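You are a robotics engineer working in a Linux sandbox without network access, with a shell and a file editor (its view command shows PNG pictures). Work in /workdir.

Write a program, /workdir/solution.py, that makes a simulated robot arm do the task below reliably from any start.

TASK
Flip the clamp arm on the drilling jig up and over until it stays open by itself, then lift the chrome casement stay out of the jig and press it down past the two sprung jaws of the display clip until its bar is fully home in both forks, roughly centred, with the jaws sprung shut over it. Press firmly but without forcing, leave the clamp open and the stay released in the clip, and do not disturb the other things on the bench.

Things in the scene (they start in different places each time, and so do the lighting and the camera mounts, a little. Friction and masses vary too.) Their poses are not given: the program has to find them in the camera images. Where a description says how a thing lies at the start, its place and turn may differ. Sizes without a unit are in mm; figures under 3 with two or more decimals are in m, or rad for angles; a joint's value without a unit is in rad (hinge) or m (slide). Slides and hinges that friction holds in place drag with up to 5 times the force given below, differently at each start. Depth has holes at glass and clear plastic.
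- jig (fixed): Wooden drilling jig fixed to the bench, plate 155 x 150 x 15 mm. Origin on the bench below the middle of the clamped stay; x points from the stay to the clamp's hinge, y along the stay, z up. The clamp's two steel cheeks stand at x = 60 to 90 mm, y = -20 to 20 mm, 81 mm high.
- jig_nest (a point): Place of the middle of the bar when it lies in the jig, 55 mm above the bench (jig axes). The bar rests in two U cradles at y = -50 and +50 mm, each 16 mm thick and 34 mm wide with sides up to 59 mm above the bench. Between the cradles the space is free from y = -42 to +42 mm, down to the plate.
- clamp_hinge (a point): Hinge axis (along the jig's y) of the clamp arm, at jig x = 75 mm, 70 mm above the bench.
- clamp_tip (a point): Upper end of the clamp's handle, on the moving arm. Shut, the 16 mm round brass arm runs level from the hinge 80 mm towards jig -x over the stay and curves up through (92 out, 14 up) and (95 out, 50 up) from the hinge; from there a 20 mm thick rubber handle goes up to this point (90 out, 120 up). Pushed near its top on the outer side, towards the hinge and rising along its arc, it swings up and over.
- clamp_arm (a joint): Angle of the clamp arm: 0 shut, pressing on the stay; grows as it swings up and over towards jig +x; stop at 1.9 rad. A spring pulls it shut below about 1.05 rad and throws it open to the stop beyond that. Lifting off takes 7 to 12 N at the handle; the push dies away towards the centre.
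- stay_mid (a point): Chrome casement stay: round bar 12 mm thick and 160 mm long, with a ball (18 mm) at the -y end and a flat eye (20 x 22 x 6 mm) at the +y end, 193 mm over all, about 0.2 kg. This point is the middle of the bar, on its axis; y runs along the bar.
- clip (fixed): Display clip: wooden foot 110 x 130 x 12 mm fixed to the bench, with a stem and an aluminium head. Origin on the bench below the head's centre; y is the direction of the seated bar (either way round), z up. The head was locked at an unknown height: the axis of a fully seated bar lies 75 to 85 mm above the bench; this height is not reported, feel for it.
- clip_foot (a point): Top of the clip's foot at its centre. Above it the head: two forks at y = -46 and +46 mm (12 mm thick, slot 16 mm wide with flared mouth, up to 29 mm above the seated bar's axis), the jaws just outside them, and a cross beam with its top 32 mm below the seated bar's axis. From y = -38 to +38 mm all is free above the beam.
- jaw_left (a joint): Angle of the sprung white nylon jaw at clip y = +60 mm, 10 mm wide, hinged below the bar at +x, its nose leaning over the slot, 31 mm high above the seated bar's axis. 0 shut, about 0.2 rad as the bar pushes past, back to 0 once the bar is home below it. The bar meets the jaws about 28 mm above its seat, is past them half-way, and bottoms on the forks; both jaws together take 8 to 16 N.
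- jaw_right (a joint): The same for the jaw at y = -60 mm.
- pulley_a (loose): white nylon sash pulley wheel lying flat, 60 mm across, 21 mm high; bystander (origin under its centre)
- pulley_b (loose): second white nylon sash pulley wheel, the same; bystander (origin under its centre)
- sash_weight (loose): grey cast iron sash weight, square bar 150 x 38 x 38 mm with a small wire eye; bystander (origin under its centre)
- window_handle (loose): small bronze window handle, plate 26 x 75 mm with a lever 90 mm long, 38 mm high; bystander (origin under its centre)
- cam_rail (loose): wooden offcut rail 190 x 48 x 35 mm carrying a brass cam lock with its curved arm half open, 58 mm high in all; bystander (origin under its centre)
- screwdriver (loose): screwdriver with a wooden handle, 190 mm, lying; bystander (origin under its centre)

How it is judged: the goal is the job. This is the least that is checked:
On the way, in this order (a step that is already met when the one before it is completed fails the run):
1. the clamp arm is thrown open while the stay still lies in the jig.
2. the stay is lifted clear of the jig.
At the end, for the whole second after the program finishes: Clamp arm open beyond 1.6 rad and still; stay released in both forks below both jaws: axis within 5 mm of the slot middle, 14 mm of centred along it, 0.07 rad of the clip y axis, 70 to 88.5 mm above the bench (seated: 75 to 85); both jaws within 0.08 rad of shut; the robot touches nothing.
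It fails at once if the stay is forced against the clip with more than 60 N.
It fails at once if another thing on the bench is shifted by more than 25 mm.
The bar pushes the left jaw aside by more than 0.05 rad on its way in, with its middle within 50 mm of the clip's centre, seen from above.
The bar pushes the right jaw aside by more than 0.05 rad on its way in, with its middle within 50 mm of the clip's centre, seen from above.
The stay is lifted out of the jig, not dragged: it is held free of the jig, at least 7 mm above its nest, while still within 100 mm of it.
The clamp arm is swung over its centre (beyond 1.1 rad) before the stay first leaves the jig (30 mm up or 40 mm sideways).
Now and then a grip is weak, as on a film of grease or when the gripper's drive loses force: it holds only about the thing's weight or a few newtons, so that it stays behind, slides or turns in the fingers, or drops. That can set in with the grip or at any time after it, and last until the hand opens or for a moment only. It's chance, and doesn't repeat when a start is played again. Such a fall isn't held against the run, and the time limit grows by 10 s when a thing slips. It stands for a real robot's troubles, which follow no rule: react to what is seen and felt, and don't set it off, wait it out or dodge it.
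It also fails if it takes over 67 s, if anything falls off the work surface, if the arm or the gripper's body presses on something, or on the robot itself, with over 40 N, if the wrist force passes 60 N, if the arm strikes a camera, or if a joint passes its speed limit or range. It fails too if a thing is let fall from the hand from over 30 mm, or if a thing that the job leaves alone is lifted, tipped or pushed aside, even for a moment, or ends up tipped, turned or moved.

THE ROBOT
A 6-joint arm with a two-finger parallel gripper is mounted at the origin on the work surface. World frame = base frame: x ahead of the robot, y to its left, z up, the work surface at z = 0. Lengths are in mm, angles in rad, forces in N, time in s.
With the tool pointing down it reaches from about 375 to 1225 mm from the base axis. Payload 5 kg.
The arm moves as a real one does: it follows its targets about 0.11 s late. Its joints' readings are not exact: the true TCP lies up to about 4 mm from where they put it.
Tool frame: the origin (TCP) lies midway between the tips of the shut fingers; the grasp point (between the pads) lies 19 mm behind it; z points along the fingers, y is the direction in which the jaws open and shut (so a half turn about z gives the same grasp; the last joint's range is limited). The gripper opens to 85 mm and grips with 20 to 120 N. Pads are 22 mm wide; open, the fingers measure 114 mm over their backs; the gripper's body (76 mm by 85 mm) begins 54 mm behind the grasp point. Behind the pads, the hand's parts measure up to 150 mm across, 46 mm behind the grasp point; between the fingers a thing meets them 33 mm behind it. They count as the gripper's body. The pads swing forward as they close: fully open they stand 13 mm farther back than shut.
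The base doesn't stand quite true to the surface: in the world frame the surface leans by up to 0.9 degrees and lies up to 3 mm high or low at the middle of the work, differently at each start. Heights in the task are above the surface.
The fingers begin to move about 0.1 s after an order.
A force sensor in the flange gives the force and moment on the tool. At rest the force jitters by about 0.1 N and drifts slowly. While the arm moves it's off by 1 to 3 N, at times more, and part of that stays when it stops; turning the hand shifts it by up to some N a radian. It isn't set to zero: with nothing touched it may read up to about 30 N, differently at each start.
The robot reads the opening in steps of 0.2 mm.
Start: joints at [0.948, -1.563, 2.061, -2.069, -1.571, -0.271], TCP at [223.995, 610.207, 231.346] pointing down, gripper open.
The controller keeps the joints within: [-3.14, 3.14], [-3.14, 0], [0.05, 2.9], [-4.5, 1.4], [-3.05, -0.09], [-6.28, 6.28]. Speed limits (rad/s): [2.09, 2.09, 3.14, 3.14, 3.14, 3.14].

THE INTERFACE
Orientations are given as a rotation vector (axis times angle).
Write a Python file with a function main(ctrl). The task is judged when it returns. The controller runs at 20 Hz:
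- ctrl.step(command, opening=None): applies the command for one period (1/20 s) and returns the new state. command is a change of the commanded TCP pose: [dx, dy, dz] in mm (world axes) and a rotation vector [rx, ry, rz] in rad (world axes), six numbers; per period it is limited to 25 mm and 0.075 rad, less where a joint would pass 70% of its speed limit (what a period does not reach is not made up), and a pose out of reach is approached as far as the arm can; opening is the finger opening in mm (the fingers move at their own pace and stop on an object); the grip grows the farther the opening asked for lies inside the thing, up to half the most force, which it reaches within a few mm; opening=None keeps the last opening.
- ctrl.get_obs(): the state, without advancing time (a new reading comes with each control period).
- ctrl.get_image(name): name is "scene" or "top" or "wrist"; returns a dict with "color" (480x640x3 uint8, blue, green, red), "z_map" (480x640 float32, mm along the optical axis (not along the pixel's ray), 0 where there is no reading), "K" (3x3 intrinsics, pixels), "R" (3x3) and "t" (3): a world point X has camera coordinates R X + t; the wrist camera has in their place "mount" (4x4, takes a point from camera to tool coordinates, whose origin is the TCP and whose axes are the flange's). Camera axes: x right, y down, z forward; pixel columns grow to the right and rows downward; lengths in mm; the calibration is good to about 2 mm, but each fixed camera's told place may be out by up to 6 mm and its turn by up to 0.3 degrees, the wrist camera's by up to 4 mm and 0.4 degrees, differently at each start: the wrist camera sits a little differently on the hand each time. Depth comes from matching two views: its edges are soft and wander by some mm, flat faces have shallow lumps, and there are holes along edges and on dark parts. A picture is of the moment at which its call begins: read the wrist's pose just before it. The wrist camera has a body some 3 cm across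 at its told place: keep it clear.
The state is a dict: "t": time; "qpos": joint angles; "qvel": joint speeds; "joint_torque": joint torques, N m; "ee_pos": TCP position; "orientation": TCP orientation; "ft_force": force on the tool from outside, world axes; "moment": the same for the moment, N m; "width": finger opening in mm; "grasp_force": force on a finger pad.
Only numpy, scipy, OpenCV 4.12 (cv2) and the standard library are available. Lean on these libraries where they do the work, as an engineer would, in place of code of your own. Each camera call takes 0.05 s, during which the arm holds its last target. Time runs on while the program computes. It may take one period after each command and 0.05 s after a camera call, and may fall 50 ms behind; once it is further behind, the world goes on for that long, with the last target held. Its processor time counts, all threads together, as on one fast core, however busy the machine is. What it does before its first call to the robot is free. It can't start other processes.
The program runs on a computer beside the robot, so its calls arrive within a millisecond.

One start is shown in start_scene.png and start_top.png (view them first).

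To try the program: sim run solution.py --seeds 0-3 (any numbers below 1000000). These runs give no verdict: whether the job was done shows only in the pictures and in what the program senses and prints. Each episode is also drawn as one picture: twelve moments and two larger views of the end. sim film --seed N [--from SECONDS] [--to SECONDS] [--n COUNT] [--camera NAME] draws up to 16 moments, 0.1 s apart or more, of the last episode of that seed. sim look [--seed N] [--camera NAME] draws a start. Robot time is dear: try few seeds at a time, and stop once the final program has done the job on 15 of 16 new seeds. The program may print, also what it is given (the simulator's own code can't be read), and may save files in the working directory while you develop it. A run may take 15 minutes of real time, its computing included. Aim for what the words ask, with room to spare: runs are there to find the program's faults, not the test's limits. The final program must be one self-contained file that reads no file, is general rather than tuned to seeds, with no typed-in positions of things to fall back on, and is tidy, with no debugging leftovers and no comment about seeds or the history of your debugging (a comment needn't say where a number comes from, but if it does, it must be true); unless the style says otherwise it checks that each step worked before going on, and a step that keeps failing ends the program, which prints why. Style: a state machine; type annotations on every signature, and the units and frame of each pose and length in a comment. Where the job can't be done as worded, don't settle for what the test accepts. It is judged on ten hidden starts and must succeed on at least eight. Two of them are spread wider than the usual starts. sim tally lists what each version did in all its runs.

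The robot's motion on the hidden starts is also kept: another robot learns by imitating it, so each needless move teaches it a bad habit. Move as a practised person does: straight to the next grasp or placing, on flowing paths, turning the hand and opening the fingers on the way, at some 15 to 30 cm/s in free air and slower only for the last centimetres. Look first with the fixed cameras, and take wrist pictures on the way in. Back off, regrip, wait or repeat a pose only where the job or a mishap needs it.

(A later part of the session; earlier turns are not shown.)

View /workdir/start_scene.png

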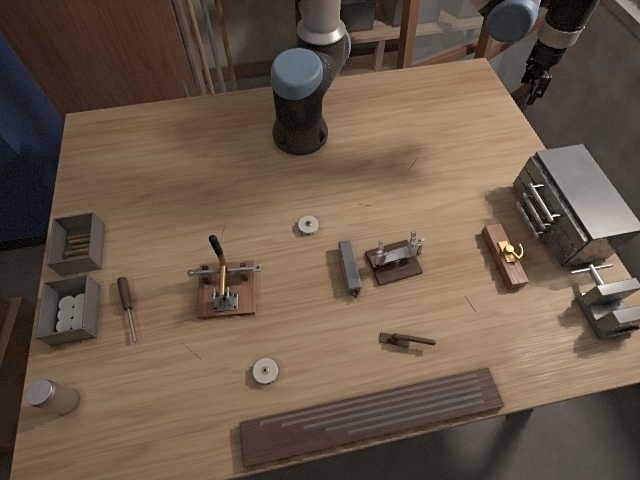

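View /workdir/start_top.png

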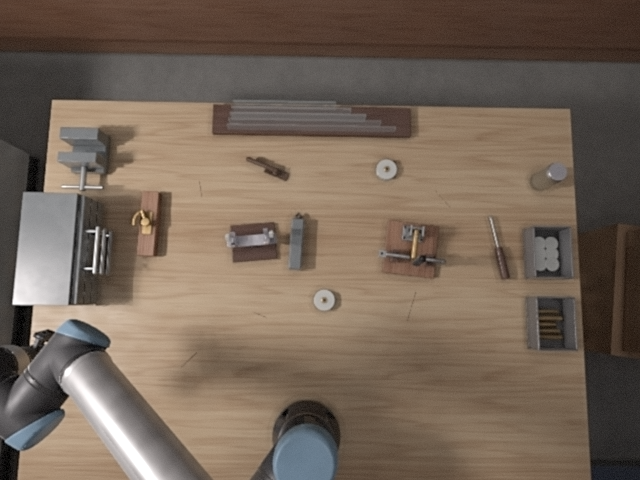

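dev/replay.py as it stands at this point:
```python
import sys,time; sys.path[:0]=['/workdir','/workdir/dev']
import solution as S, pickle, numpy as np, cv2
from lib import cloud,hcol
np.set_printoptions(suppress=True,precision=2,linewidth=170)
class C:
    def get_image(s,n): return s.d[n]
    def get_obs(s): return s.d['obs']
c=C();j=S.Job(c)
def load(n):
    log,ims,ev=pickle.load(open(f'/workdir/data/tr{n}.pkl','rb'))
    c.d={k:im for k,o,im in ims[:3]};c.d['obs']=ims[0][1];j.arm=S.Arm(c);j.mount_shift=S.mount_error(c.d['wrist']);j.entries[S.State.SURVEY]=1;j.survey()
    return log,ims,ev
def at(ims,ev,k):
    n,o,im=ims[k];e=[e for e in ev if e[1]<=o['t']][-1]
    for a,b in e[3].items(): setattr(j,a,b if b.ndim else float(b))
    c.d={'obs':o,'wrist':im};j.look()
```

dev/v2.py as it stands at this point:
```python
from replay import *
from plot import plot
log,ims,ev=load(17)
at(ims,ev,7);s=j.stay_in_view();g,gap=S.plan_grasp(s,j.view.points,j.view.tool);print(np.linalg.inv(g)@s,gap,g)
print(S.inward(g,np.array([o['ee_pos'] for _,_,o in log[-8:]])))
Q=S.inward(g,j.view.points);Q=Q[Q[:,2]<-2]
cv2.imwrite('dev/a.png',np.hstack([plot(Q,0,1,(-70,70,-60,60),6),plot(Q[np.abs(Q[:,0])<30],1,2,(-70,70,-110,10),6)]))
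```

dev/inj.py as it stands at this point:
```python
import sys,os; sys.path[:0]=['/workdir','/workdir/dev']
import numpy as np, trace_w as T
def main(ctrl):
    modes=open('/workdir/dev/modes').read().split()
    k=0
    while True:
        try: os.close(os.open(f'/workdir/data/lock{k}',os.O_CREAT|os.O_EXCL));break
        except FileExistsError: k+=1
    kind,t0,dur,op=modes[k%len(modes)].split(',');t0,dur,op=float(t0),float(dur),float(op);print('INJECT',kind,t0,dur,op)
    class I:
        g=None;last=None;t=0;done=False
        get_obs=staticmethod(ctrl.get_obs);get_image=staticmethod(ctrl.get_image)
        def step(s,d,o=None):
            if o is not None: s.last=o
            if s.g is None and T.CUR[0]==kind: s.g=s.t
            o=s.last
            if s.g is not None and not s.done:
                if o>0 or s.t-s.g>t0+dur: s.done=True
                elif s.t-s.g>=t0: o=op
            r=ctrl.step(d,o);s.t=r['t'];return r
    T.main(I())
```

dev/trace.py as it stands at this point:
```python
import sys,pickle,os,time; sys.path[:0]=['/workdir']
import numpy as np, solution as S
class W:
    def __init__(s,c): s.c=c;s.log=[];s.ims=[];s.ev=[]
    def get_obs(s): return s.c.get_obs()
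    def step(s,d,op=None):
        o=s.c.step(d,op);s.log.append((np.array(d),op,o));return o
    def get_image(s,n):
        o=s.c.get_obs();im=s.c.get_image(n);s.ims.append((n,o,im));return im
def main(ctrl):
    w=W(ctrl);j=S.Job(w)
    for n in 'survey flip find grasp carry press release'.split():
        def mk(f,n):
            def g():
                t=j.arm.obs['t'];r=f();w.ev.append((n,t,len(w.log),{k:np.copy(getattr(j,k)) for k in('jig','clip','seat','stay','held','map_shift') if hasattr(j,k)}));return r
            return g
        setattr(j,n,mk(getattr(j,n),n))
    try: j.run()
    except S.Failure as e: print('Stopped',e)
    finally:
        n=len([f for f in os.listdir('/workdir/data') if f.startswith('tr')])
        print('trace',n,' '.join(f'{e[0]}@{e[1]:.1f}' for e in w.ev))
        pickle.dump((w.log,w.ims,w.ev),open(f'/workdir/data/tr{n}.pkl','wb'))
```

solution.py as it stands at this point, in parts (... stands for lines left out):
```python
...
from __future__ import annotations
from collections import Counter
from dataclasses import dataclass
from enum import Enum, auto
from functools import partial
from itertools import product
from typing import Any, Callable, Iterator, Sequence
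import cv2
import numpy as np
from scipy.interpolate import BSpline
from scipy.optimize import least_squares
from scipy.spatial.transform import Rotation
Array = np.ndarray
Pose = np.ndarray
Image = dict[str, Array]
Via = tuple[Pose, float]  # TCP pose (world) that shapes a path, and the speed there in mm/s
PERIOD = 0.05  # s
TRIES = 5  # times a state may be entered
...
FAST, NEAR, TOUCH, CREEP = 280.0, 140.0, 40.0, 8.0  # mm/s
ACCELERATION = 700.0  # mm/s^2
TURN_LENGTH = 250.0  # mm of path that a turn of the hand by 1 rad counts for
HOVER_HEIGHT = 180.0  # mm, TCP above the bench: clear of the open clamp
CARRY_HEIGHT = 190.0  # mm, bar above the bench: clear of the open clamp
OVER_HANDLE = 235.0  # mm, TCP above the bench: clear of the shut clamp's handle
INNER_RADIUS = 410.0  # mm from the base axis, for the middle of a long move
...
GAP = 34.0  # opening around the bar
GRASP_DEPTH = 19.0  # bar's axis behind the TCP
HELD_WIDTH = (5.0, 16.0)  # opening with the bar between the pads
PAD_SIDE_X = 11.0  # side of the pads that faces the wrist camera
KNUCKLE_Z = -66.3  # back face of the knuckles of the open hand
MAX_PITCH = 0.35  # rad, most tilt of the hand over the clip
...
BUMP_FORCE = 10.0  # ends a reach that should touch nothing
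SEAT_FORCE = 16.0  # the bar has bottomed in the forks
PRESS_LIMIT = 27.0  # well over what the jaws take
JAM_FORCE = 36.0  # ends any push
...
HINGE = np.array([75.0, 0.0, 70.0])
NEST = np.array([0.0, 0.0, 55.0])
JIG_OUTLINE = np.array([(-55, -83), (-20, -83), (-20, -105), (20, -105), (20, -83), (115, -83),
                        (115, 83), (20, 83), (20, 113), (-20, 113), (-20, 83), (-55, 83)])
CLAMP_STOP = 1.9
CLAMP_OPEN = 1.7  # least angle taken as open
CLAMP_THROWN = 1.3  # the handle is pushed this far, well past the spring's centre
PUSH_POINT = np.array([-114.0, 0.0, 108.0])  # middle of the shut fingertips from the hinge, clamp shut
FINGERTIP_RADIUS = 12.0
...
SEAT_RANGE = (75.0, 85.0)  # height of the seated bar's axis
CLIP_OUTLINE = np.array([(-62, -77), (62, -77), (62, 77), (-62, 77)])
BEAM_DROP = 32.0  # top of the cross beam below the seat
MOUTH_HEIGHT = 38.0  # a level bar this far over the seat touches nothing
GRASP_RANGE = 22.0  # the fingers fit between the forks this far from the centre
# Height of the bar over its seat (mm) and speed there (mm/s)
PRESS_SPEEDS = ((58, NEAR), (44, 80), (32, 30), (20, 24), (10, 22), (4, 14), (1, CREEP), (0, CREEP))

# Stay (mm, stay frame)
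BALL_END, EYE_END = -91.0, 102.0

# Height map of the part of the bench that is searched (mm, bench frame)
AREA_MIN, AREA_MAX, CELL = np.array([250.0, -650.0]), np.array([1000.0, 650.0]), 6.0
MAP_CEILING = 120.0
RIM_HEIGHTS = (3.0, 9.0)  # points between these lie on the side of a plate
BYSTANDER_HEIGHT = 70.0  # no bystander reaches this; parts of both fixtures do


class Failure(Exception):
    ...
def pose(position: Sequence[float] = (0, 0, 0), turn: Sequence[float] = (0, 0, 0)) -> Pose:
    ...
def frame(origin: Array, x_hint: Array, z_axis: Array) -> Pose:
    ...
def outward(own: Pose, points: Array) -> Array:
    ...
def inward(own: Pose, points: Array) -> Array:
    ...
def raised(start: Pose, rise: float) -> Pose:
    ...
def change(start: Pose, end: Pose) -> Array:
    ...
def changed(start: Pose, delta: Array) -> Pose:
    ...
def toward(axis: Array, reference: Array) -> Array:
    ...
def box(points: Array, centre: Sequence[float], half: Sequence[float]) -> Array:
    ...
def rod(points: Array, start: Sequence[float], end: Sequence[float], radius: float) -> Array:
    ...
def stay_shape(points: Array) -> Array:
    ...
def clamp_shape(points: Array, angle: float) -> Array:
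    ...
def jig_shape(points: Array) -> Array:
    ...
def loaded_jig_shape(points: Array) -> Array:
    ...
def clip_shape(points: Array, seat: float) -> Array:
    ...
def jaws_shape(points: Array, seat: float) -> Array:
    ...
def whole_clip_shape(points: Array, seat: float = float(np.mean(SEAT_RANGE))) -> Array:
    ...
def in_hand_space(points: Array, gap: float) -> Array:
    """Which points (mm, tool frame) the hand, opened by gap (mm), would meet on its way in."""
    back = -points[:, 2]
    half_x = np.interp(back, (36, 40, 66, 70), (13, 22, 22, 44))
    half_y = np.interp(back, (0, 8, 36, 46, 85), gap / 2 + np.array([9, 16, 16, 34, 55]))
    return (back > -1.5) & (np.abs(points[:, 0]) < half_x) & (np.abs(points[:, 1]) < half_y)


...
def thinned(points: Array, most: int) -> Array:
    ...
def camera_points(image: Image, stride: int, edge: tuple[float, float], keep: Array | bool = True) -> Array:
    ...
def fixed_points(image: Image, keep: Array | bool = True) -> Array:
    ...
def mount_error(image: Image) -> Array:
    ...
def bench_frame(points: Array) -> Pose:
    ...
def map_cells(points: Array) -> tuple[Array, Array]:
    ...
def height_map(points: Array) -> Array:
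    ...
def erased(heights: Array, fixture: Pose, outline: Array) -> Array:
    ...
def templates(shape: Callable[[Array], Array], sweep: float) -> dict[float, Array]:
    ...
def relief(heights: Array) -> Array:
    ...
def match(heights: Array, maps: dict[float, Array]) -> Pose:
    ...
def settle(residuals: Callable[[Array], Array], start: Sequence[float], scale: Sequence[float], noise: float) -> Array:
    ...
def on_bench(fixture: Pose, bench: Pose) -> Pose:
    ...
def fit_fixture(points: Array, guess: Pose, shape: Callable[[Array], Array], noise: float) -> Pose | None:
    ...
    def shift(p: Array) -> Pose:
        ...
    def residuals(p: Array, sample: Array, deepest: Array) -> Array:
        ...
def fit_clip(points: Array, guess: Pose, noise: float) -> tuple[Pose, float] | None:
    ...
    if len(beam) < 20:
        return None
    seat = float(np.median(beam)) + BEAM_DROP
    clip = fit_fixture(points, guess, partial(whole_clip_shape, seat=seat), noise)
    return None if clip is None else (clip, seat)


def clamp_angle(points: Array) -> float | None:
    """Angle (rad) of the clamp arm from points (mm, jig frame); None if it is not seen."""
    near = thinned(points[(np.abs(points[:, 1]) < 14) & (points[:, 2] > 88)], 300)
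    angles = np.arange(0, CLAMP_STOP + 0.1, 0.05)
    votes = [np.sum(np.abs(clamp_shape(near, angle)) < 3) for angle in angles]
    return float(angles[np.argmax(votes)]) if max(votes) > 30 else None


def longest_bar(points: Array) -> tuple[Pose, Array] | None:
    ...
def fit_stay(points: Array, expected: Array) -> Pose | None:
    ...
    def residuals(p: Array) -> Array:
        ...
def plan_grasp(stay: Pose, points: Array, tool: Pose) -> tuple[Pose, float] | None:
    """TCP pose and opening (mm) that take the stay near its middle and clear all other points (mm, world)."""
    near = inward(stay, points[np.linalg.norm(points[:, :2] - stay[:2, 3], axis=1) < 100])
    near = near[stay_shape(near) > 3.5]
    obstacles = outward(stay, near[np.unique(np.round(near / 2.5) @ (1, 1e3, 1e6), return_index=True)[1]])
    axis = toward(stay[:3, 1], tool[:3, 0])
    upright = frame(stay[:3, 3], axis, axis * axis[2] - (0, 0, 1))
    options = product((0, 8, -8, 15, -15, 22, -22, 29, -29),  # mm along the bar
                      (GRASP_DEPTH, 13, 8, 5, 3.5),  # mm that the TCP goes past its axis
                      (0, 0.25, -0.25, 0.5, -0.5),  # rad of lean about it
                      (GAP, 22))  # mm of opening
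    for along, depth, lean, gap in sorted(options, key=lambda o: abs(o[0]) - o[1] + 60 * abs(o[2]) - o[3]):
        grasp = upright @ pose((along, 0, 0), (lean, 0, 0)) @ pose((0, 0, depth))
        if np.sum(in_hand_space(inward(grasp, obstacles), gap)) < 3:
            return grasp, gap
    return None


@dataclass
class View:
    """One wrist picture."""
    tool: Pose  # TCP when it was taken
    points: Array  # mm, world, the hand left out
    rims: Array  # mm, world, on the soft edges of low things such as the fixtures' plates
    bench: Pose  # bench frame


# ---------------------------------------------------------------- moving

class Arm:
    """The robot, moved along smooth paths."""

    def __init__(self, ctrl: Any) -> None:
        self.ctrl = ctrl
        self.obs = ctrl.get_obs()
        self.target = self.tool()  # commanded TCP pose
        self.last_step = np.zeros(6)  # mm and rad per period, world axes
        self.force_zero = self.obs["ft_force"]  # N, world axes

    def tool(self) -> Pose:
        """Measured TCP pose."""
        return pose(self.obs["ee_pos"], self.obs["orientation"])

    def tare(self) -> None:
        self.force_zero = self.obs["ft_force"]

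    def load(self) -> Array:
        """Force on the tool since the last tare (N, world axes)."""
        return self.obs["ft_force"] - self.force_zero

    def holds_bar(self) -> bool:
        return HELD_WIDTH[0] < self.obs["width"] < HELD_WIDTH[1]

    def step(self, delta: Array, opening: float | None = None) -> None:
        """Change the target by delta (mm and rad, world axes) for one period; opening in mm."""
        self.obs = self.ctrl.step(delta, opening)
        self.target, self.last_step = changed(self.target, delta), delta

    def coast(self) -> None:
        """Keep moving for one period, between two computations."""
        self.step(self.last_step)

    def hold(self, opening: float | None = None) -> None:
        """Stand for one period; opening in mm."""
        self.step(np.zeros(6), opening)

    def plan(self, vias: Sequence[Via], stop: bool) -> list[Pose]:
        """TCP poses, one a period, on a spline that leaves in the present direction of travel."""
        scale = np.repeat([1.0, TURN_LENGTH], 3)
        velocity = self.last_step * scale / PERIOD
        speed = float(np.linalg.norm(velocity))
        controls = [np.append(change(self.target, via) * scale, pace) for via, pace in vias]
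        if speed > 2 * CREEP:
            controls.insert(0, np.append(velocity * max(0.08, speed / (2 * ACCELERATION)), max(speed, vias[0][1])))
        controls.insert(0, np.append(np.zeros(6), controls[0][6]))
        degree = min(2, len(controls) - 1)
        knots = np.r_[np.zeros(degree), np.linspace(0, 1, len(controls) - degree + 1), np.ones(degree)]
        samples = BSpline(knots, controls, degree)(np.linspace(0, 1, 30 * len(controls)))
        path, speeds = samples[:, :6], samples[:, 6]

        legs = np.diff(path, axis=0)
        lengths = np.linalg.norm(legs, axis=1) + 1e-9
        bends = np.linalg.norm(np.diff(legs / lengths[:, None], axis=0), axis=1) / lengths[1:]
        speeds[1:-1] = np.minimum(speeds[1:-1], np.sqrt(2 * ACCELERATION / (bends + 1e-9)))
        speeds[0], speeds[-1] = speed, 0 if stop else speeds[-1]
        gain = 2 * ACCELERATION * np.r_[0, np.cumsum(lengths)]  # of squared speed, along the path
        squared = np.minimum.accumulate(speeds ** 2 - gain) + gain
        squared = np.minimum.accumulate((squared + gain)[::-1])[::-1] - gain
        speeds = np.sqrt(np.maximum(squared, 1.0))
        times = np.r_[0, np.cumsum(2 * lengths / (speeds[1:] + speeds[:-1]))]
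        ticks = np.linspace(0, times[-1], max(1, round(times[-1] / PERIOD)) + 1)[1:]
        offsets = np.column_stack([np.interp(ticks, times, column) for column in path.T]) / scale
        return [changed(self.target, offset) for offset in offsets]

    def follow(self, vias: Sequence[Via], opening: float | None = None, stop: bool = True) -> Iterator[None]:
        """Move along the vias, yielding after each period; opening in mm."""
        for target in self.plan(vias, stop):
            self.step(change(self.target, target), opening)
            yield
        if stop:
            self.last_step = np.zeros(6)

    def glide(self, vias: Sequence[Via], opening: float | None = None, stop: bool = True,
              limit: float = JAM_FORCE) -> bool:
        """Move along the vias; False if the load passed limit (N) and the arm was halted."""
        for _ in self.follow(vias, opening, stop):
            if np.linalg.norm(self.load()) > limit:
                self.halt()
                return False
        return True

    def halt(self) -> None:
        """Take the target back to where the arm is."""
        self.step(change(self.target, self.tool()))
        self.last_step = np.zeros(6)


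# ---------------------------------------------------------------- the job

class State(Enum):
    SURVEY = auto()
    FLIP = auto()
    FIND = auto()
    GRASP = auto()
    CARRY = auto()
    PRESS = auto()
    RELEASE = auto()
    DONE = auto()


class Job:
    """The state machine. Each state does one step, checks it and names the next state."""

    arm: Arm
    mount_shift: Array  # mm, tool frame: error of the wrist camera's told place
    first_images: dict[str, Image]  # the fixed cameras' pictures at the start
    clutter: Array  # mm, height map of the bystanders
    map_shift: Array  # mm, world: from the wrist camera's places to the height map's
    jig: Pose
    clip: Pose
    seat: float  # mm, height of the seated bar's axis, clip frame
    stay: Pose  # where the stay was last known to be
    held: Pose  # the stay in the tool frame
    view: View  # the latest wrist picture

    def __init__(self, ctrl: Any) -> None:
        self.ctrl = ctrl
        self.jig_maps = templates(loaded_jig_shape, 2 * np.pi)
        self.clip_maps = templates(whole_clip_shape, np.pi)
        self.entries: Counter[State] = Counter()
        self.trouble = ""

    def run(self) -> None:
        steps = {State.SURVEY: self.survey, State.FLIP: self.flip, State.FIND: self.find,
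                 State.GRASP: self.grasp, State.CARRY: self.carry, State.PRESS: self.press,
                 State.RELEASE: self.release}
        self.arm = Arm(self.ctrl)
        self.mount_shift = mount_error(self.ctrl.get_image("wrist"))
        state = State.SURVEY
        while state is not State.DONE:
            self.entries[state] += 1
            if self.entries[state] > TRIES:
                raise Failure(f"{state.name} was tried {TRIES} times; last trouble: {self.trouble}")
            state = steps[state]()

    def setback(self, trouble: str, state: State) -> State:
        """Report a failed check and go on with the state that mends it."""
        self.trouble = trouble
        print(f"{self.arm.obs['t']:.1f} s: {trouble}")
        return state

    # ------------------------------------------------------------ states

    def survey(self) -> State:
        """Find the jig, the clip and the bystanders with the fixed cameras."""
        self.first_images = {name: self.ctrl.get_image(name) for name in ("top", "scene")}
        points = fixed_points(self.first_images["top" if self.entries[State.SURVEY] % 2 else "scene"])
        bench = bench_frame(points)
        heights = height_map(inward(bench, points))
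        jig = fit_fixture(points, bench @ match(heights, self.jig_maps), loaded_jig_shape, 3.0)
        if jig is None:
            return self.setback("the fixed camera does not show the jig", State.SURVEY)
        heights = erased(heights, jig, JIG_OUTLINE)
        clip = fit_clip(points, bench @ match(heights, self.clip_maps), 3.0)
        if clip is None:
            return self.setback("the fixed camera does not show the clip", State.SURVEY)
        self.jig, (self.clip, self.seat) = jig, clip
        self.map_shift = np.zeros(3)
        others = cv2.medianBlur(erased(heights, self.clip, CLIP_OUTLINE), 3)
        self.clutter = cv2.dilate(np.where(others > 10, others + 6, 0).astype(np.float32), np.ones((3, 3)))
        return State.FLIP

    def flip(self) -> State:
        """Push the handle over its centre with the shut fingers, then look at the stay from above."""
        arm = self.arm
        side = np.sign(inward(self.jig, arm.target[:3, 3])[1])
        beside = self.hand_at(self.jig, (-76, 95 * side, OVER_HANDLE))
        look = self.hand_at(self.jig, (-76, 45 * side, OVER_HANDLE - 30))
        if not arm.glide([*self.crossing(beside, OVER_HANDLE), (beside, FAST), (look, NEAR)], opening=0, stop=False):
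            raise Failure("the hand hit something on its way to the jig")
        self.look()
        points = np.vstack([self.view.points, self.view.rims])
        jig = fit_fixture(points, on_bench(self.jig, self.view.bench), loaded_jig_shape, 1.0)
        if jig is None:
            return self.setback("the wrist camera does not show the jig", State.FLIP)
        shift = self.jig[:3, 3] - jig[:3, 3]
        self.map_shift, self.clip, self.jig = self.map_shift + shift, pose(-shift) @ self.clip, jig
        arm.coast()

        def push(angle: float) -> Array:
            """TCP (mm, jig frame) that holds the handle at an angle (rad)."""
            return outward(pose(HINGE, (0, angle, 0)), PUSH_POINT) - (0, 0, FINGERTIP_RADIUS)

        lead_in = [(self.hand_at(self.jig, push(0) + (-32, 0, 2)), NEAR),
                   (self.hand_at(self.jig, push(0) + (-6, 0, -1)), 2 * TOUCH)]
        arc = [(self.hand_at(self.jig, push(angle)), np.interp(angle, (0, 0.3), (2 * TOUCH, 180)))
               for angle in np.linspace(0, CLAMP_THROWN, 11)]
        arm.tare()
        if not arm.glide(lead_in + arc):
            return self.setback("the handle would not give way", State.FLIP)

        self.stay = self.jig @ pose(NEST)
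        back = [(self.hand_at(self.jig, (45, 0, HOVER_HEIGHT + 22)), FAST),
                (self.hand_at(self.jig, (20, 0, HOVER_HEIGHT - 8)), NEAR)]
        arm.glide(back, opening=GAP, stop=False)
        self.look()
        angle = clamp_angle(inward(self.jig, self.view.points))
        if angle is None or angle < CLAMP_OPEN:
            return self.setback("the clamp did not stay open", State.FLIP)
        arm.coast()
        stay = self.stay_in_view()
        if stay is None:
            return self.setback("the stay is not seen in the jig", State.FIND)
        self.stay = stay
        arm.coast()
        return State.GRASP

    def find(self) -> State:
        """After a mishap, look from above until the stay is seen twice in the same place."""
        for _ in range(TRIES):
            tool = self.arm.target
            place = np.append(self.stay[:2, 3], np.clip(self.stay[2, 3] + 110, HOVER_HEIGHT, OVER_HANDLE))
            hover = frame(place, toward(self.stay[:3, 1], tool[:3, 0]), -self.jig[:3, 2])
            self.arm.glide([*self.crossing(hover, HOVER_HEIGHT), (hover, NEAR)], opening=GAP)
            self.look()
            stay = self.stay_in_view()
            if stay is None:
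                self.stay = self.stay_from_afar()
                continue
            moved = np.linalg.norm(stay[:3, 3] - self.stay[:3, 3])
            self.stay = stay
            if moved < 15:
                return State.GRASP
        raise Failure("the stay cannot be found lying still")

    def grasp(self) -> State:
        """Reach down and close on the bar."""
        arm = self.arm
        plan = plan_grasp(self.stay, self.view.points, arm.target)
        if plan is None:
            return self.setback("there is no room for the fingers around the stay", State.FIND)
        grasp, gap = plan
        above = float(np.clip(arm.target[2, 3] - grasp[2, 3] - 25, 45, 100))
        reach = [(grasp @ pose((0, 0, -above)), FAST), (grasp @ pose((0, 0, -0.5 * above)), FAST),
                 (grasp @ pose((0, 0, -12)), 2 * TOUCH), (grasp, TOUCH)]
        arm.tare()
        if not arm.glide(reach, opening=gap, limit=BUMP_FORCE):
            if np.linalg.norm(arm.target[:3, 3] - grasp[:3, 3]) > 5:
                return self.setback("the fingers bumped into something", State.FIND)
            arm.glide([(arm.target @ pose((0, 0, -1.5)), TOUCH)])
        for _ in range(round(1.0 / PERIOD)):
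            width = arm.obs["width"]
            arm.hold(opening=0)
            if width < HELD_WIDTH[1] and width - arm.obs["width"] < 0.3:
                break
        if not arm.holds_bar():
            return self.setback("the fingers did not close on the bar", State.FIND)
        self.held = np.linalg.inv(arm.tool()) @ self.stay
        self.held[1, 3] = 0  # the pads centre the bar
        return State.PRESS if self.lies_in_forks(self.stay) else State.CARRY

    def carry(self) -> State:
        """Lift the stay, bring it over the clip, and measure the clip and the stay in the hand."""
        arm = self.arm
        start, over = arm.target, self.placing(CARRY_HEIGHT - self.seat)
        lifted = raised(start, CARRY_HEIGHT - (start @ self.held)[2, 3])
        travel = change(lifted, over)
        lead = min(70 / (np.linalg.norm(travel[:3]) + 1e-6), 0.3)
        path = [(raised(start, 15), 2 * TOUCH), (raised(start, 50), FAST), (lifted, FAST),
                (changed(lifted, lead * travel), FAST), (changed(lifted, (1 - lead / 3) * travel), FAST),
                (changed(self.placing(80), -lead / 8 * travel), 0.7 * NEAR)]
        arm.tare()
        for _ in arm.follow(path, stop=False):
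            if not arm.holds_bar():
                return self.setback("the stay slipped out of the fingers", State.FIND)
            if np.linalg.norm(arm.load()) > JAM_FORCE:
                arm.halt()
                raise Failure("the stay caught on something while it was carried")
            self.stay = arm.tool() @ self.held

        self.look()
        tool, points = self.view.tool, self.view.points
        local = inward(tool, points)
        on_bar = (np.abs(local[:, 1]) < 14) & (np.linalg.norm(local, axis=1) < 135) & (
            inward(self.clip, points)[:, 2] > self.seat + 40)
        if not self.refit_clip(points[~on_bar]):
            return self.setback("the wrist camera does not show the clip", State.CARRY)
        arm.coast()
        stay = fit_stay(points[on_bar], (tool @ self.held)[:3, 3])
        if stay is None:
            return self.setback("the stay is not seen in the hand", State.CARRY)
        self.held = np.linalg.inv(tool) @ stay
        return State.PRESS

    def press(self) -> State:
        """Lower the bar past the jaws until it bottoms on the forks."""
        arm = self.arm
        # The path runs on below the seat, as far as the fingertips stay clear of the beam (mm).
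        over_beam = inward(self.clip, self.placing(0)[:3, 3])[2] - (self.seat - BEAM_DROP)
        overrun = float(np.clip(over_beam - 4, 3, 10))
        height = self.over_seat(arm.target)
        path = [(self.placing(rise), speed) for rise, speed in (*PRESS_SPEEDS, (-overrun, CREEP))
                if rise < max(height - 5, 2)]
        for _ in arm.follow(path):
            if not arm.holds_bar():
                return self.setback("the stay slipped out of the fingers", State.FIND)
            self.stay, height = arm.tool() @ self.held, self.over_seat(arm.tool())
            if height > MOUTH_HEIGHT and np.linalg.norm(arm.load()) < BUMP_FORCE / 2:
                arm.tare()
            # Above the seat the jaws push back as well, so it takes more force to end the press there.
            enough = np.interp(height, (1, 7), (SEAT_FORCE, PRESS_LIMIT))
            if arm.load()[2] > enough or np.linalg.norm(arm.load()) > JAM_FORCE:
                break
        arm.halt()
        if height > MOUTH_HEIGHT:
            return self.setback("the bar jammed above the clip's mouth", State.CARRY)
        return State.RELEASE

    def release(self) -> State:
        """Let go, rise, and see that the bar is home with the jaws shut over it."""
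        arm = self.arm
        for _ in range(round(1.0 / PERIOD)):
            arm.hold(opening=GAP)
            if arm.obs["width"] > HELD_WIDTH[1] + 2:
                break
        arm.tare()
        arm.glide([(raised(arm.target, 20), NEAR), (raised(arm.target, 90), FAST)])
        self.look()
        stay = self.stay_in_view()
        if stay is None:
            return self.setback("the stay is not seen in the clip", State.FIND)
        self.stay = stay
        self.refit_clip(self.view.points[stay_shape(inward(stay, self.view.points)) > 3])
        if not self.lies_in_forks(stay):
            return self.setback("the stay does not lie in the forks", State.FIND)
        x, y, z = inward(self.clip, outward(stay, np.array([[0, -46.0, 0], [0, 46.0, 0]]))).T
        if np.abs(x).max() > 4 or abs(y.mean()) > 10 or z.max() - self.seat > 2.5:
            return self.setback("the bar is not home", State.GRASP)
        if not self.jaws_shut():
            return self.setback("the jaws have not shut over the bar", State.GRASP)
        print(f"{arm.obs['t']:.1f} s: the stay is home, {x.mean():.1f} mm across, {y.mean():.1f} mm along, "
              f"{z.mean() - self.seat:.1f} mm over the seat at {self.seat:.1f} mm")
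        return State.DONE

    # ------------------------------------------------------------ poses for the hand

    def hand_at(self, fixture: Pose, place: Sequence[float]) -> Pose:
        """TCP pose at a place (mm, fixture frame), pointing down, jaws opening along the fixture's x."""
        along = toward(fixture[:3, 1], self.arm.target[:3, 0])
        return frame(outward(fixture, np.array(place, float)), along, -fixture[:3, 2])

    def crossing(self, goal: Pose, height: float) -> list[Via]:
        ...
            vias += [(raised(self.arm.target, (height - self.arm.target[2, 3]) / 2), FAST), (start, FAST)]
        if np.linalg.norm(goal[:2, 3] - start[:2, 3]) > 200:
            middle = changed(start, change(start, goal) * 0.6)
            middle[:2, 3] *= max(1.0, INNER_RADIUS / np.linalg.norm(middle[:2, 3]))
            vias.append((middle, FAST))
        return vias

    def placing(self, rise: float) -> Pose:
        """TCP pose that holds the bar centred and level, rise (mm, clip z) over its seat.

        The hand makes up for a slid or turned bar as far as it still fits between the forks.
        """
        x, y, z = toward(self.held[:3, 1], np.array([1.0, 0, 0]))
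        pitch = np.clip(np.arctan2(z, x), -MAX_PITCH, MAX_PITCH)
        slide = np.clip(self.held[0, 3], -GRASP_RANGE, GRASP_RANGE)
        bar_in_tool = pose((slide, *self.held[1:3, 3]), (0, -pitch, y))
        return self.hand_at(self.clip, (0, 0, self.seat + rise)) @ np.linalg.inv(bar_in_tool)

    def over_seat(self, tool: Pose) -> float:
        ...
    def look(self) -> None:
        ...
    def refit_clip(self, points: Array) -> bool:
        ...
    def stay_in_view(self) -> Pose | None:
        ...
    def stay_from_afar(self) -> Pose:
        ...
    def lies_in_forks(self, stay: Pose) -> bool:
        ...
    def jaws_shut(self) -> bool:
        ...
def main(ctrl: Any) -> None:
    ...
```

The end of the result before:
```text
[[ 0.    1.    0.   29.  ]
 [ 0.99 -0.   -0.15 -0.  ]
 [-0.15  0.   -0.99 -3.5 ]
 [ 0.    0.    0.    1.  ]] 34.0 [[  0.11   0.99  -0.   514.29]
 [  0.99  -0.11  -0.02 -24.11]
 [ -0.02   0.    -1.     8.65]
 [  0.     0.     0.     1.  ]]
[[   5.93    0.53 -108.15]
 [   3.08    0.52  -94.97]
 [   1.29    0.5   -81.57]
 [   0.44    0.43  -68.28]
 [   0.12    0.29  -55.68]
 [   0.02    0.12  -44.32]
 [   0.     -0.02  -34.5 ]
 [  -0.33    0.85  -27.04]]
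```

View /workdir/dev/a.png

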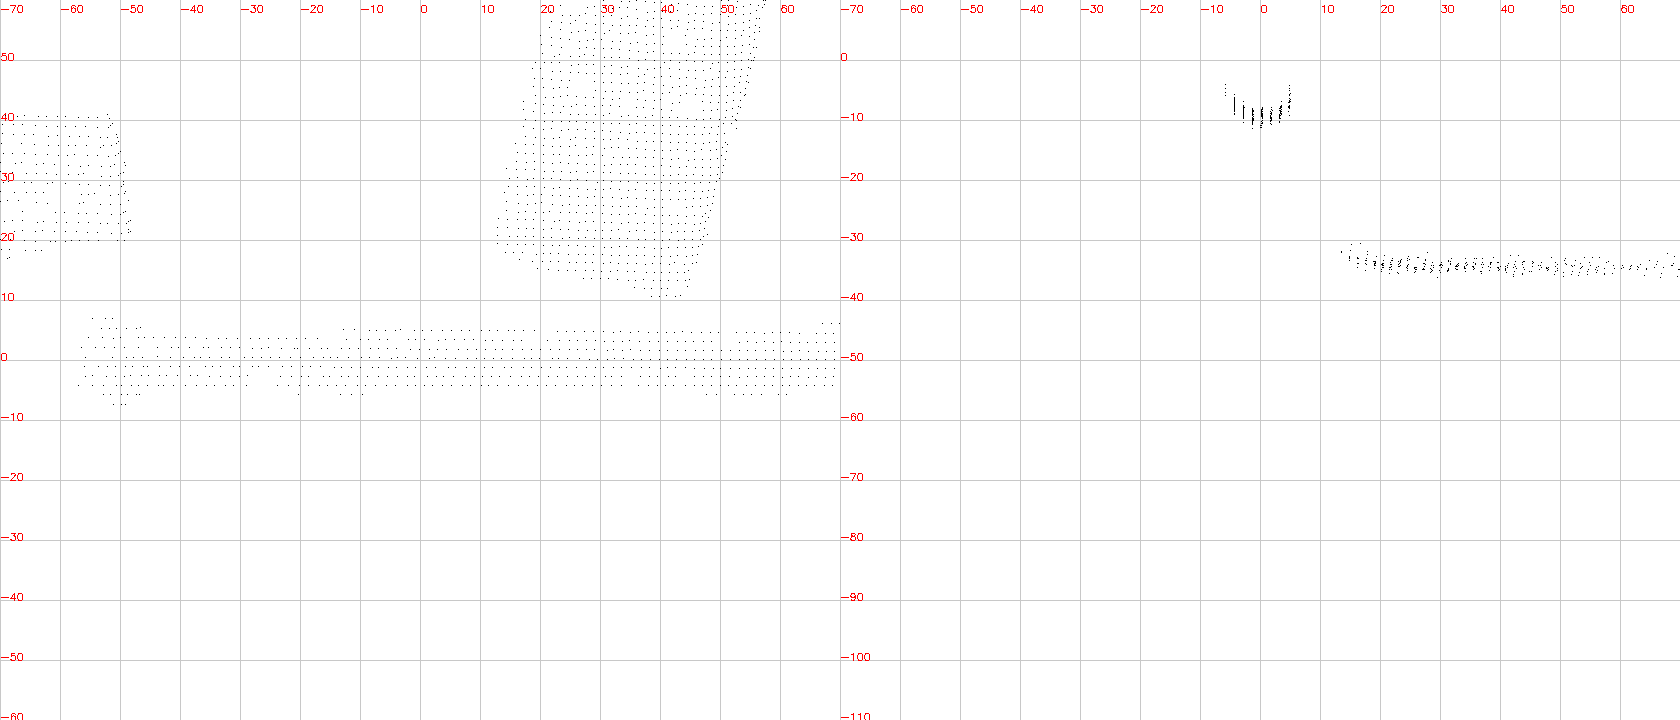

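```bash
cd /workdir; python3 - <<'E'
s=open('solution.py').read()
def rep(a,b):
    global s
    assert s.count(a)==1,a
    s=s.replace(a,b)
rep('''would meet on its way in."""''','''would come too near on its way in."""''')
rep('(13, 22, 22, 44))','(18, 25, 25, 48))')
rep('np.array([9, 16, 16, 34, 55])','np.array([12, 19, 19, 36, 57])')
i=s.index('    options = product(');k=s.index('        grasp = upright @')
s=s[:i]+'''    options = product(np.arange(-63, 64, 7),  # mm along the bar
                      (GRASP_DEPTH, 13, 8, 5, 3.5),  # mm that the TCP goes past its axis
                      (0, 0.25, -0.25, 0.5, -0.5),  # rad of lean about it
                      (GAP, 22))  # mm of opening

    def awkwardness(option: tuple[float, float, float, float]) -> float:
        along, depth, lean, gap = option
        return abs(along) + 100 * (abs(along) > DIRECT_RANGE) - depth + 60 * abs(lean) - gap

    for along, depth, lean, gap in sorted(options, key=awkwardness):
'''+s[k:]
rep('axis=1) < 100])\n    near','axis=1) < 140])\n    near')
rep('''BALL_END, EYE_END = -91.0, 102.0
''','''BALL_END, EYE_END = -91.0, 102.0
DIRECT_RANGE = 29.0  # held farther than this from its middle, it cannot go straight into the clip
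''')
rep('''        reach = [(grasp @ pose((0, 0, -above)), FAST), (grasp @ pose((0, 0, -0.5 * above)), FAST),
                 (grasp @ pose((0, 0, -12)), 2 * TOUCH), (grasp, TOUCH)]
''','''        pace = FAST if self.entries[State.GRASP] == 1 else 2 * TOUCH  # a fallen stay may lie in a tight spot
        reach = [(grasp @ pose((0, 0, -above)), FAST), (grasp @ pose((0, 0, -0.6 * above)), pace),
                 (grasp @ pose((0, 0, -12)), min(pace / 2, 2 * TOUCH)), (grasp, TOUCH)]
''')
rep('''        return State.PRESS if self.lies_in_forks(self.stay) else State.CARRY
''','''        if abs(self.held[0, 3]) > DIRECT_RANGE + 2:
            return self.setback("the stay could only be taken near one end", State.LAY_BACK)
        return State.PRESS if self.lies_in_forks(self.stay) else State.CARRY

    def lay_back(self) -> State:
        """Lay a stay that is held near one end into the jig's cradles, to take it again by the middle."""
        arm = self.arm
        nest = self.levelling(self.jig, NEST[2])
        if not self.transport(raised(nest, 80)):
            return self.setback("the stay slipped out of the fingers", State.FIND)
        arm.glide([(raised(nest, 55), NEAR), (raised(nest, 25), 2 * TOUCH), (raised(nest, 12), 20), (nest, 15)],
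                  limit=BUMP_FORCE)
        self.stay = arm.tool() @ self.held
        self.let_go()
        return State.FIND
''')
i=s.index('        arm = self.arm\n        start, over = ');k=s.index('        self.look()\n        tool, points')
s=s[:i]+'''        if not self.transport(self.placing(80)):
            return self.setback("the stay slipped out of the fingers", State.FIND)
'''+s[k:]
rep('''        arm.coast()
        stay = fit_stay(points[on_bar]''','''        self.arm.coast()
        stay = fit_stay(points[on_bar]''')
rep('''        for _ in range(round(1.0 / PERIOD)):
            arm.hold(opening=GAP)
            if arm.obs["width"] > HELD_WIDTH[1] + 2:
                break
        arm.tare()
''','''        self.let_go()
''')
rep('''    # ------------------------------------------------------------ poses for the hand
''','''    # ------------------------------------------------------------ moves shared by the states

    def transport(self, goal: Pose) -> bool:
        """Lift the held stay and bring the TCP down to a goal, still moving; False if the stay is lost."""
        arm, start = self.arm, self.arm.target
        lifted, over = (raised(end, CARRY_HEIGHT - (end @ self.held)[2, 3]) for end in (start, goal))
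        travel = change(lifted, over)
        lead = min(70 / (np.linalg.norm(travel[:3]) + 1e-6), 0.3)  # share of the way that rounds the corner
        lift = [(raised(start, rise), speed) for rise, speed in ((15, 2 * TOUCH), (50, FAST))
                if start[2, 3] + rise < lifted[2, 3]]
        across = [(changed(lifted, share * travel), FAST) for share in (0, lead, 1 - lead / 3)]
        arm.tare()
        for _ in arm.follow([*lift, *across, (changed(goal, -lead / 8 * travel), 0.7 * NEAR)], stop=False):
            if not arm.holds_bar():
                return False
            if np.linalg.norm(arm.load()) > JAM_FORCE:
                arm.halt()
                raise Failure("the stay caught on something while it was carried")
            self.stay = arm.tool() @ self.held
        return True

    def let_go(self) -> None:
        """Open the fingers until they are clear of the bar."""
        for _ in range(round(1.0 / PERIOD)):
            self.arm.hold(opening=GAP)
            if self.arm.obs["width"] > HELD_WIDTH[1] + 2:
                self.arm.tare()
                return
        raise Failure("the fingers do not open")

    # ------------------------------------------------------------ poses for the hand
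''')
rep('''    def placing(self, rise: float) -> Pose:
        """TCP pose that holds the bar centred and level, rise (mm, clip z) over its seat.

        The hand makes up for a slid or turned bar as far as it still fits between the forks.
''','''    def levelling(self, fixture: Pose, height: float) -> Pose:
        """TCP pose that holds the bar centred and level at a height (mm, fixture z).

        The hand makes up for a slid or turned bar as far as it still fits between forks or cradles.
''')
rep('''        return self.hand_at(self.clip, (0, 0, self.seat + rise)) @ np.linalg.inv(bar_in_tool)
''','''        return self.hand_at(fixture, (0, 0, height)) @ np.linalg.inv(bar_in_tool)

    def placing(self, rise: float) -> Pose:
        """TCP pose that holds the bar rise (mm, clip z) over its seat in the clip."""
        return self.levelling(self.clip, self.seat + rise)
''')
rep('''    CARRY = auto()
''','''    LAY_BACK = auto()
    CARRY = auto()
''')
rep('''State.GRASP: self.grasp, State.CARRY: self.carry, State.PRESS: self.press,
                 State.RELEASE''','''State.GRASP: self.grasp, State.LAY_BACK: self.lay_back, State.CARRY: self.carry,
                 State.PRESS: self.press, State.RELEASE''')
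rep('np.arange(-63, 64, 7)','np.arange(-56, 57, 7)')
open('solution.py','w').write(s)
E
sed -i "s/find grasp carry/find grasp lay_back carry/" dev/trace.py dev/trace_w.py
cat > dev/v2.py <<'E'
from replay import *
for n in range(1,21):
    log,ims,ev=load(n)
    for e in ev:
        if e[0]=='grasp':
            k=max(i for i,m in enumerate(ims) if m[1]['t']<=e[1]);at(ims,ev,k)
            if e is ev[2]: j.stay=j.jig@S.pose(S.NEST)
            t=time.time();s=j.stay_in_view();t1=time.time();r=S.plan_grasp(s,j.view.points,j.view.tool)
            print(n,round(e[1],1),None if r is None else ((np.linalg.inv(r[0])@s)[:3,3],r[1],r[0][2,1].round(2)),S.inward(j.jig,s[:3,3]),round(t1-t,3),round(time.time()-t1,3))
E
OMP_NUM_THREADS=1 python3 dev/v2.py
```

```text
1 5.4 (array([  0.,   0., -19.]), 34.0, np.float64(0.0)) [-0.47  3.98 54.79] 0.029 0.014
2 6.4 (array([  0.,   0., -19.]), 34.0, np.float64(0.0)) [ 0.18  2.52 54.97] 0.027 0.013
3 6.7 (array([  0.,   0., -19.]), 34.0, np.float64(0.0)) [ 0.23  0.26 54.99] 0.027 0.014
4 5.4 (array([  0.,   0., -19.]), 34.0, np.float64(-0.0)) [ 0.35  1.1  53.79] 0.025 0.009
5 6.3 (array([  0.,   0., -19.]), 34.0, np.float64(0.0)) [-0.23  2.11 54.78] 0.021 0.01
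6 4.9 (array([  0.,  -0., -19.]), 34.0, np.float64(0.0)) [-0.51 -1.9  55.04] 0.019 0.011
7 6.3 (array([  0.,   0., -19.]), 34.0, np.float64(0.0)) [ 0.02 -1.93 54.26] 0.024 0.01
7 10.0 (array([ -0.,   0., -19.]), 34.0, np.float64(0.0)) [-0.11 -2.81 54.47] 0.02 0.012
8 6.1 (array([  0.,   0., -19.]), 34.0, np.float64(0.0)) [ 0.21  0.46 54.6 ] 0.024 0.011
8 10.3 (array([  0.,  -0., -19.]), 34.0, np.float64(0.0)) [104.94 164.24  95.64] 0.023 0.01
9 5.1 (array([  0.,   0., -19.]), 34.0, np.float64(0.0)) [-0.08 -0.7  54.12] 0.024 0.014
9 10.0 (array([ -0.,   0., -19.]), 34.0, np.float64(-0.0)) [  36.98 -334.22   27.28] 0.024 0.013
10 5.4 (array([  0.,  -0., -19.]), 34.0, np.float64(0.0)) [-0.37  2.05 54.9 ] 0.026 0.014
10 9.3 (array([-14.,  -0., -19.]), 34.0, np.float64(-0.0)) [  1.33 -34.89  55.74] 0.03 0.013
11 5.2 (array([  0.,  -0., -19.]), 34.0, np.float64(0.0)) [-0.15 -0.49 54.01] 0.026 0.013
12 6.3 (array([ -0.,   0., -19.]), 34.0, np.float64(-0.0)) [ 0.47 -3.02 54.78] 0.033 0.014
13 4.8 (array([  0.,   0., -19.]), 34.0, np.float64(0.0)) [ 0.26  1.42 54.39] 0.024 0.009
13 10.1 (array([-28. ,   0. ,  -3.5]), 22, np.float64(0.0)) [  70.99 -245.8     5.  ] 0.018 0.101
14 6.6 (array([  0.,   0., -19.]), 34.0, np.float64(-0.0)) [ 0.46  2.23 55.29] 0.024 0.013
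14 12.0 (array([  0.,  -0., -19.]), 34.0, np.float64(0.0)) [ 44.37 163.37  36.84] 0.025 0.013
15 6.4 (array([  0.,   0., -19.]), 34.0, np.float64(-0.0)) [-0.29 -0.86 54.71] 0.024 0.013
15 11.2 (array([-0.,  0., -5.]), 34.0, np.float64(0.0)) [-54.35  53.49  28.54] 0.026 0.016
16 6.2 (array([ -0.,   0., -19.]), 34.0, np.float64(-0.0)) [ 0.57 -2.02 54.19] 0.026 0.013
16 10.5 (array([ 0.,  0., -8.]), 34.0, np.float64(-0.0)) [ 11.88 118.99  35.48] 0.024 0.015
17 6.3 (array([  0.,   0., -19.]), 34.0, np.float64(-0.0)) [ 0.32 -0.21 54.43] 0.025 0.013
17 10.7 (array([35. , -0. , -3.5]), 34.0, np.float64(0.0)) [-81.7  147.75   7.68] 0.028 0.164
18 5.3 (array([  0.,   0., -19.]), 34.0, np.float64(0.0)) [-0.1  -0.27 54.24] 0.024 0.013
18 13.0 (array([ -0.,   0., -19.]), 34.0, np.float64(-0.0)) [  48.3  -327.73   94.91] 0.025 0.014
19 6.7 (array([ -0.,   0., -19.]), 34.0, np.float64(0.0)) [ 0.75  2.19 54.96] 0.024 0.012
19 11.0 (array([ 0.,  0., -8.]), 34.0, np.float64(0.0)) [ 20.49 129.43  15.9 ] 0.023 0.014
20 6.8 (array([  0.,   0., -19.]), 34.0, np.float64(0.0)) [ 0.7   4.75 54.87] 0.029 0.013
20 11.5 (array([ 0. ,  0. , -3.5]), 34.0, np.float64(0.0)) [-137.38  201.17    7.27] 0.023 0.017
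```

```bash
cd /workdir; cat > dev/v2.py <<'E'
from replay import *
for n in (1,2,6,12,20):
    log,ims,ev=load(n);at(ims,ev,4);J=j.jig
    r=S.fit_fixture(np.vstack([j.view.points,j.view.rims]),S.on_bench(J,j.view.bench),lambda p:np.minimum(S.jig_shape(p),S.clamp_shape(p,1.9)),1.);print(S.inward(J,r[:3,3]),S.clamp_angle(S.inward(J,j.view.points)))
E
python3 dev/v2.py
echo "carry,1.2,0.25,14" > dev/modes; rm -f data/lock*; sim run dev/inj.py --seeds 18
cat > dev/inj2.py <<'E'
import sys; sys.path[:0]=['/workdir','/workdir/dev']
import solution as S, inj
def main(ctrl):
    flip=S.Job.flip;see=S.Job.stay_in_view;n=[0]
    def f(s):
        S.CLAMP_THROWN=0.75 if s.entries[S.State.FLIP]==1 else 1.3
        return flip(s)
    def v(s):
        if s.entries[S.State.FIND]==1 and n[0]==0:
            n[0]=1;t=see(s);print('true',None if t is None else t[:3,3].round(),'afar',s.stay_from_afar()[:3,3].round());return None
        return see(s)
    S.Job.flip=f;S.Job.stay_in_view=v;inj.main(ctrl)
E
sim run dev/inj2.py --seeds 21-22
```

```text
[-0.66 -0.05 -0.39] 1.9000000000000001
[-0.84  0.02 -0.24] 1.9000000000000001
[-1.23  0.55 -0.3 ] 1.9000000000000001
[-0.59  0.32 -0.11] 1.9000000000000001
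[-0.25  0.02 -0.08] 1.9000000000000001
seed 18: ran (19.88 s, 0.13 s of it while the program computed)
  peaks (forces smoothed over 0.04 s; joint_speed as a share of its limit): {'wrist_N': 17.57, 'joint_speed': 0.31}
  printed:
    INJECT carry 1.2 0.25 14.0
    9.3 s: the stay slipped out of the fingers
    18.5 s: the stay is home, 0.6 mm across, -2.1 mm along, -0.0 mm over the seat at 84.1 mm
    trace 21 survey@0.0 flip@0.0 grasp@6.3 carry@7.6 find@9.3 grasp@11.3 carry@13.5 press@15.2 release@17.6
seed 18 drawn, picture: /workdir/pics/film_35_18.png
1 run
seed 21: ran (22.12 s, 0.17 s of it while the program computed)
  peaks (forces smoothed over 0.04 s; joint_speed as a share of its limit): {'wrist_N': 55.65, 'joint_speed': 0.22}
  printed:
    INJECT carry 1.2 0.25 14.0
    4.3 s: the clamp did not stay open
    11.5 s: the stay slipped out of the fingers
    true [675.  34.   8.] afar [670.  32.  10.]
    20.8 s: the stay is home, 1.4 mm across, -2.6 mm along, -0.1 mm over the seat at 85.2 mm
    trace 23 survey@0.0 flip@0.0 flip@4.3 grasp@8.6 carry@9.9 find@11.5 grasp@13.6 carry@15.7 press@17.8 release@19.8
seed 22: stopped at 5.16 s: the force at the wrist passed 60 N (5.16 s, 0.12 s of it while the program computed)
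  peaks (forces smoothed over 0.04 s; joint_speed as a share of its limit): {'wrist_N': 64.77, 'joint_speed': 0.37}
  printed:
    INJECT carry 1.2 0.25 14.0
    trace 22 survey@0.0
seed 21 drawn, picture: /workdir/pics/film_37_21.png
seed 22 drawn, picture: /workdir/pics/film_37_22.png
2 run
```

```bash
cd /workdir; python3 - <<'E'
s=open('solution.py').read()
def rep(a,b):
    global s
    assert s.count(a)==1,a
    s=s.replace(a,b)
rep('''        if not arm.glide(lead_in + arc):
            return self.setback("the handle would not give way", State.FLIP)
''','''        pushed = arm.glide(lead_in + arc)
        self.look()
        if not pushed or clamp_angle(inward(self.jig, self.view.points)) < CLAMP_THROWN + 0.15:
            arm.glide([(raised(arm.target, 10), TOUCH), (raised(arm.target, 70), NEAR)])
            return self.setback("the spring did not throw the clamp open", State.FLIP)
''')
rep('''        angle = clamp_angle(inward(self.jig, self.view.points))
        if angle is None or angle < CLAMP_OPEN:''','''        if clamp_angle(inward(self.jig, self.view.points)) < CLAMP_OPEN:''')
rep('''def clamp_angle(points: Array) -> float | None:
    """Angle (rad) of the clamp arm from points (mm, jig frame); None if it is not seen."""''','''def clamp_angle(points: Array) -> float:
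    """Angle (rad) of the clamp arm from points (mm, jig frame); an arm that is not seen counts as shut."""''')
rep('if max(votes) > 30 else None','if max(votes) > 30 else 0.0')
rep('''        arm.tare()
        for _ in arm.follow([*lift''','''        for _ in arm.follow([*lift''')
rep('''        """Take the target back to where the arm is."""
        self.step(change(self.target, self.tool()))
''','''        """Take the target back to where the arm is, which eases any load."""
        self.step(change(self.target, self.tool()))
''')
open('solution.py','w').write(s)
E
cat > dev/inj2.py <<'E'
import sys; sys.path[:0]=['/workdir','/workdir/dev']
import solution as S, trace_w, os
def main(ctrl):
    flip=S.Job.flip;pg=S.plan_grasp;ca=S.clamp_angle;n=[0]
    sg=1 if ctrl.get_obs()['ft_force'][0]>0 else -1
    def f(s):
        S.CLAMP_THROWN=0.75 if s.entries[S.State.FLIP]==1 else 1.3
        return flip(s)
    def g(stay,p,tool):
        r=pg(stay,p,tool);n[0]+=1
        if n[0]==1: r=(r[0]@S.pose((sg*56,0,-15.5)),r[1]) if 0 else r
        if n[0]==2: r=(r[0]@S.pose((sg*49,0,0)),r[1]);print('forced along',sg*49)
        return r
    def c(p):
        a=ca(p);print('angle',a);return a
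    S.Job.flip=f;S.plan_grasp=g;S.clamp_angle=c
    import inj;inj.main(ctrl)
E
sim run dev/inj2.py --seeds 21-22
```

```text
seed 21: ran (36.53 s, 2.18 s of it while the program computed)
  peaks (forces smoothed over 0.04 s; joint_speed as a share of its limit): {'wrist_N': 19.09, 'joint_speed': 0.23}
  printed:
    INJECT carry 1.2 0.25 14.0
    angle 0.7000000000000001
    7.1 s: the spring did not throw the clamp open
    angle 1.4000000000000001
    11.2 s: the spring did not throw the clamp open
    angle 1.9000000000000001
    angle 1.9000000000000001
    18.5 s: the stay slipped out of the fingers
    forced along -49
    22.5 s: the stay could only be taken near one end
    35.1 s: the stay is home, 0.8 mm across, -1.0 mm along, -0.1 mm over the seat at 85.3 mm
    trace 24 survey@2.0 flip@2.0 flip@7.1 flip@11.2 grasp@15.6 carry@16.9 find@18.5 grasp@20.3 lay_back@22.5 find@25.9 grasp@26.9 carry@29.0 press@31.8 release@34.2
seed 22: ran (36.01 s, 1.61 s of it while the program computed)
  peaks (forces smoothed over 0.04 s; joint_speed as a share of its limit): {'wrist_N': 18.85, 'joint_speed': 0.37}
  printed:
    INJECT carry 1.2 0.25 14.0
    angle 0.7000000000000001
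    7.5 s: the spring did not throw the clamp open
    angle 1.6
    angle 1.9000000000000001
    14.5 s: the stay slipped out of the fingers
    forced along -49
    18.2 s: the stay could only be taken near one end
    25.3 s: the stay slipped out of the fingers
    34.7 s: the stay is home, 1.0 mm across, -1.5 mm along, 0.0 mm over the seat at 79.8 mm
    trace 25 survey@1.5 flip@1.5 flip@7.5 grasp@11.5 carry@12.8 find@14.5 grasp@15.9 lay_back@18.2 find@21.6 grasp@22.7 carry@24.8 find@25.3 grasp@26.7 carry@28.8 press@31.3 release@33.7
seed 21 drawn, picture: /workdir/pics/film_39_21.png
seed 22 drawn, picture: /workdir/pics/film_39_22.png
2 run
```

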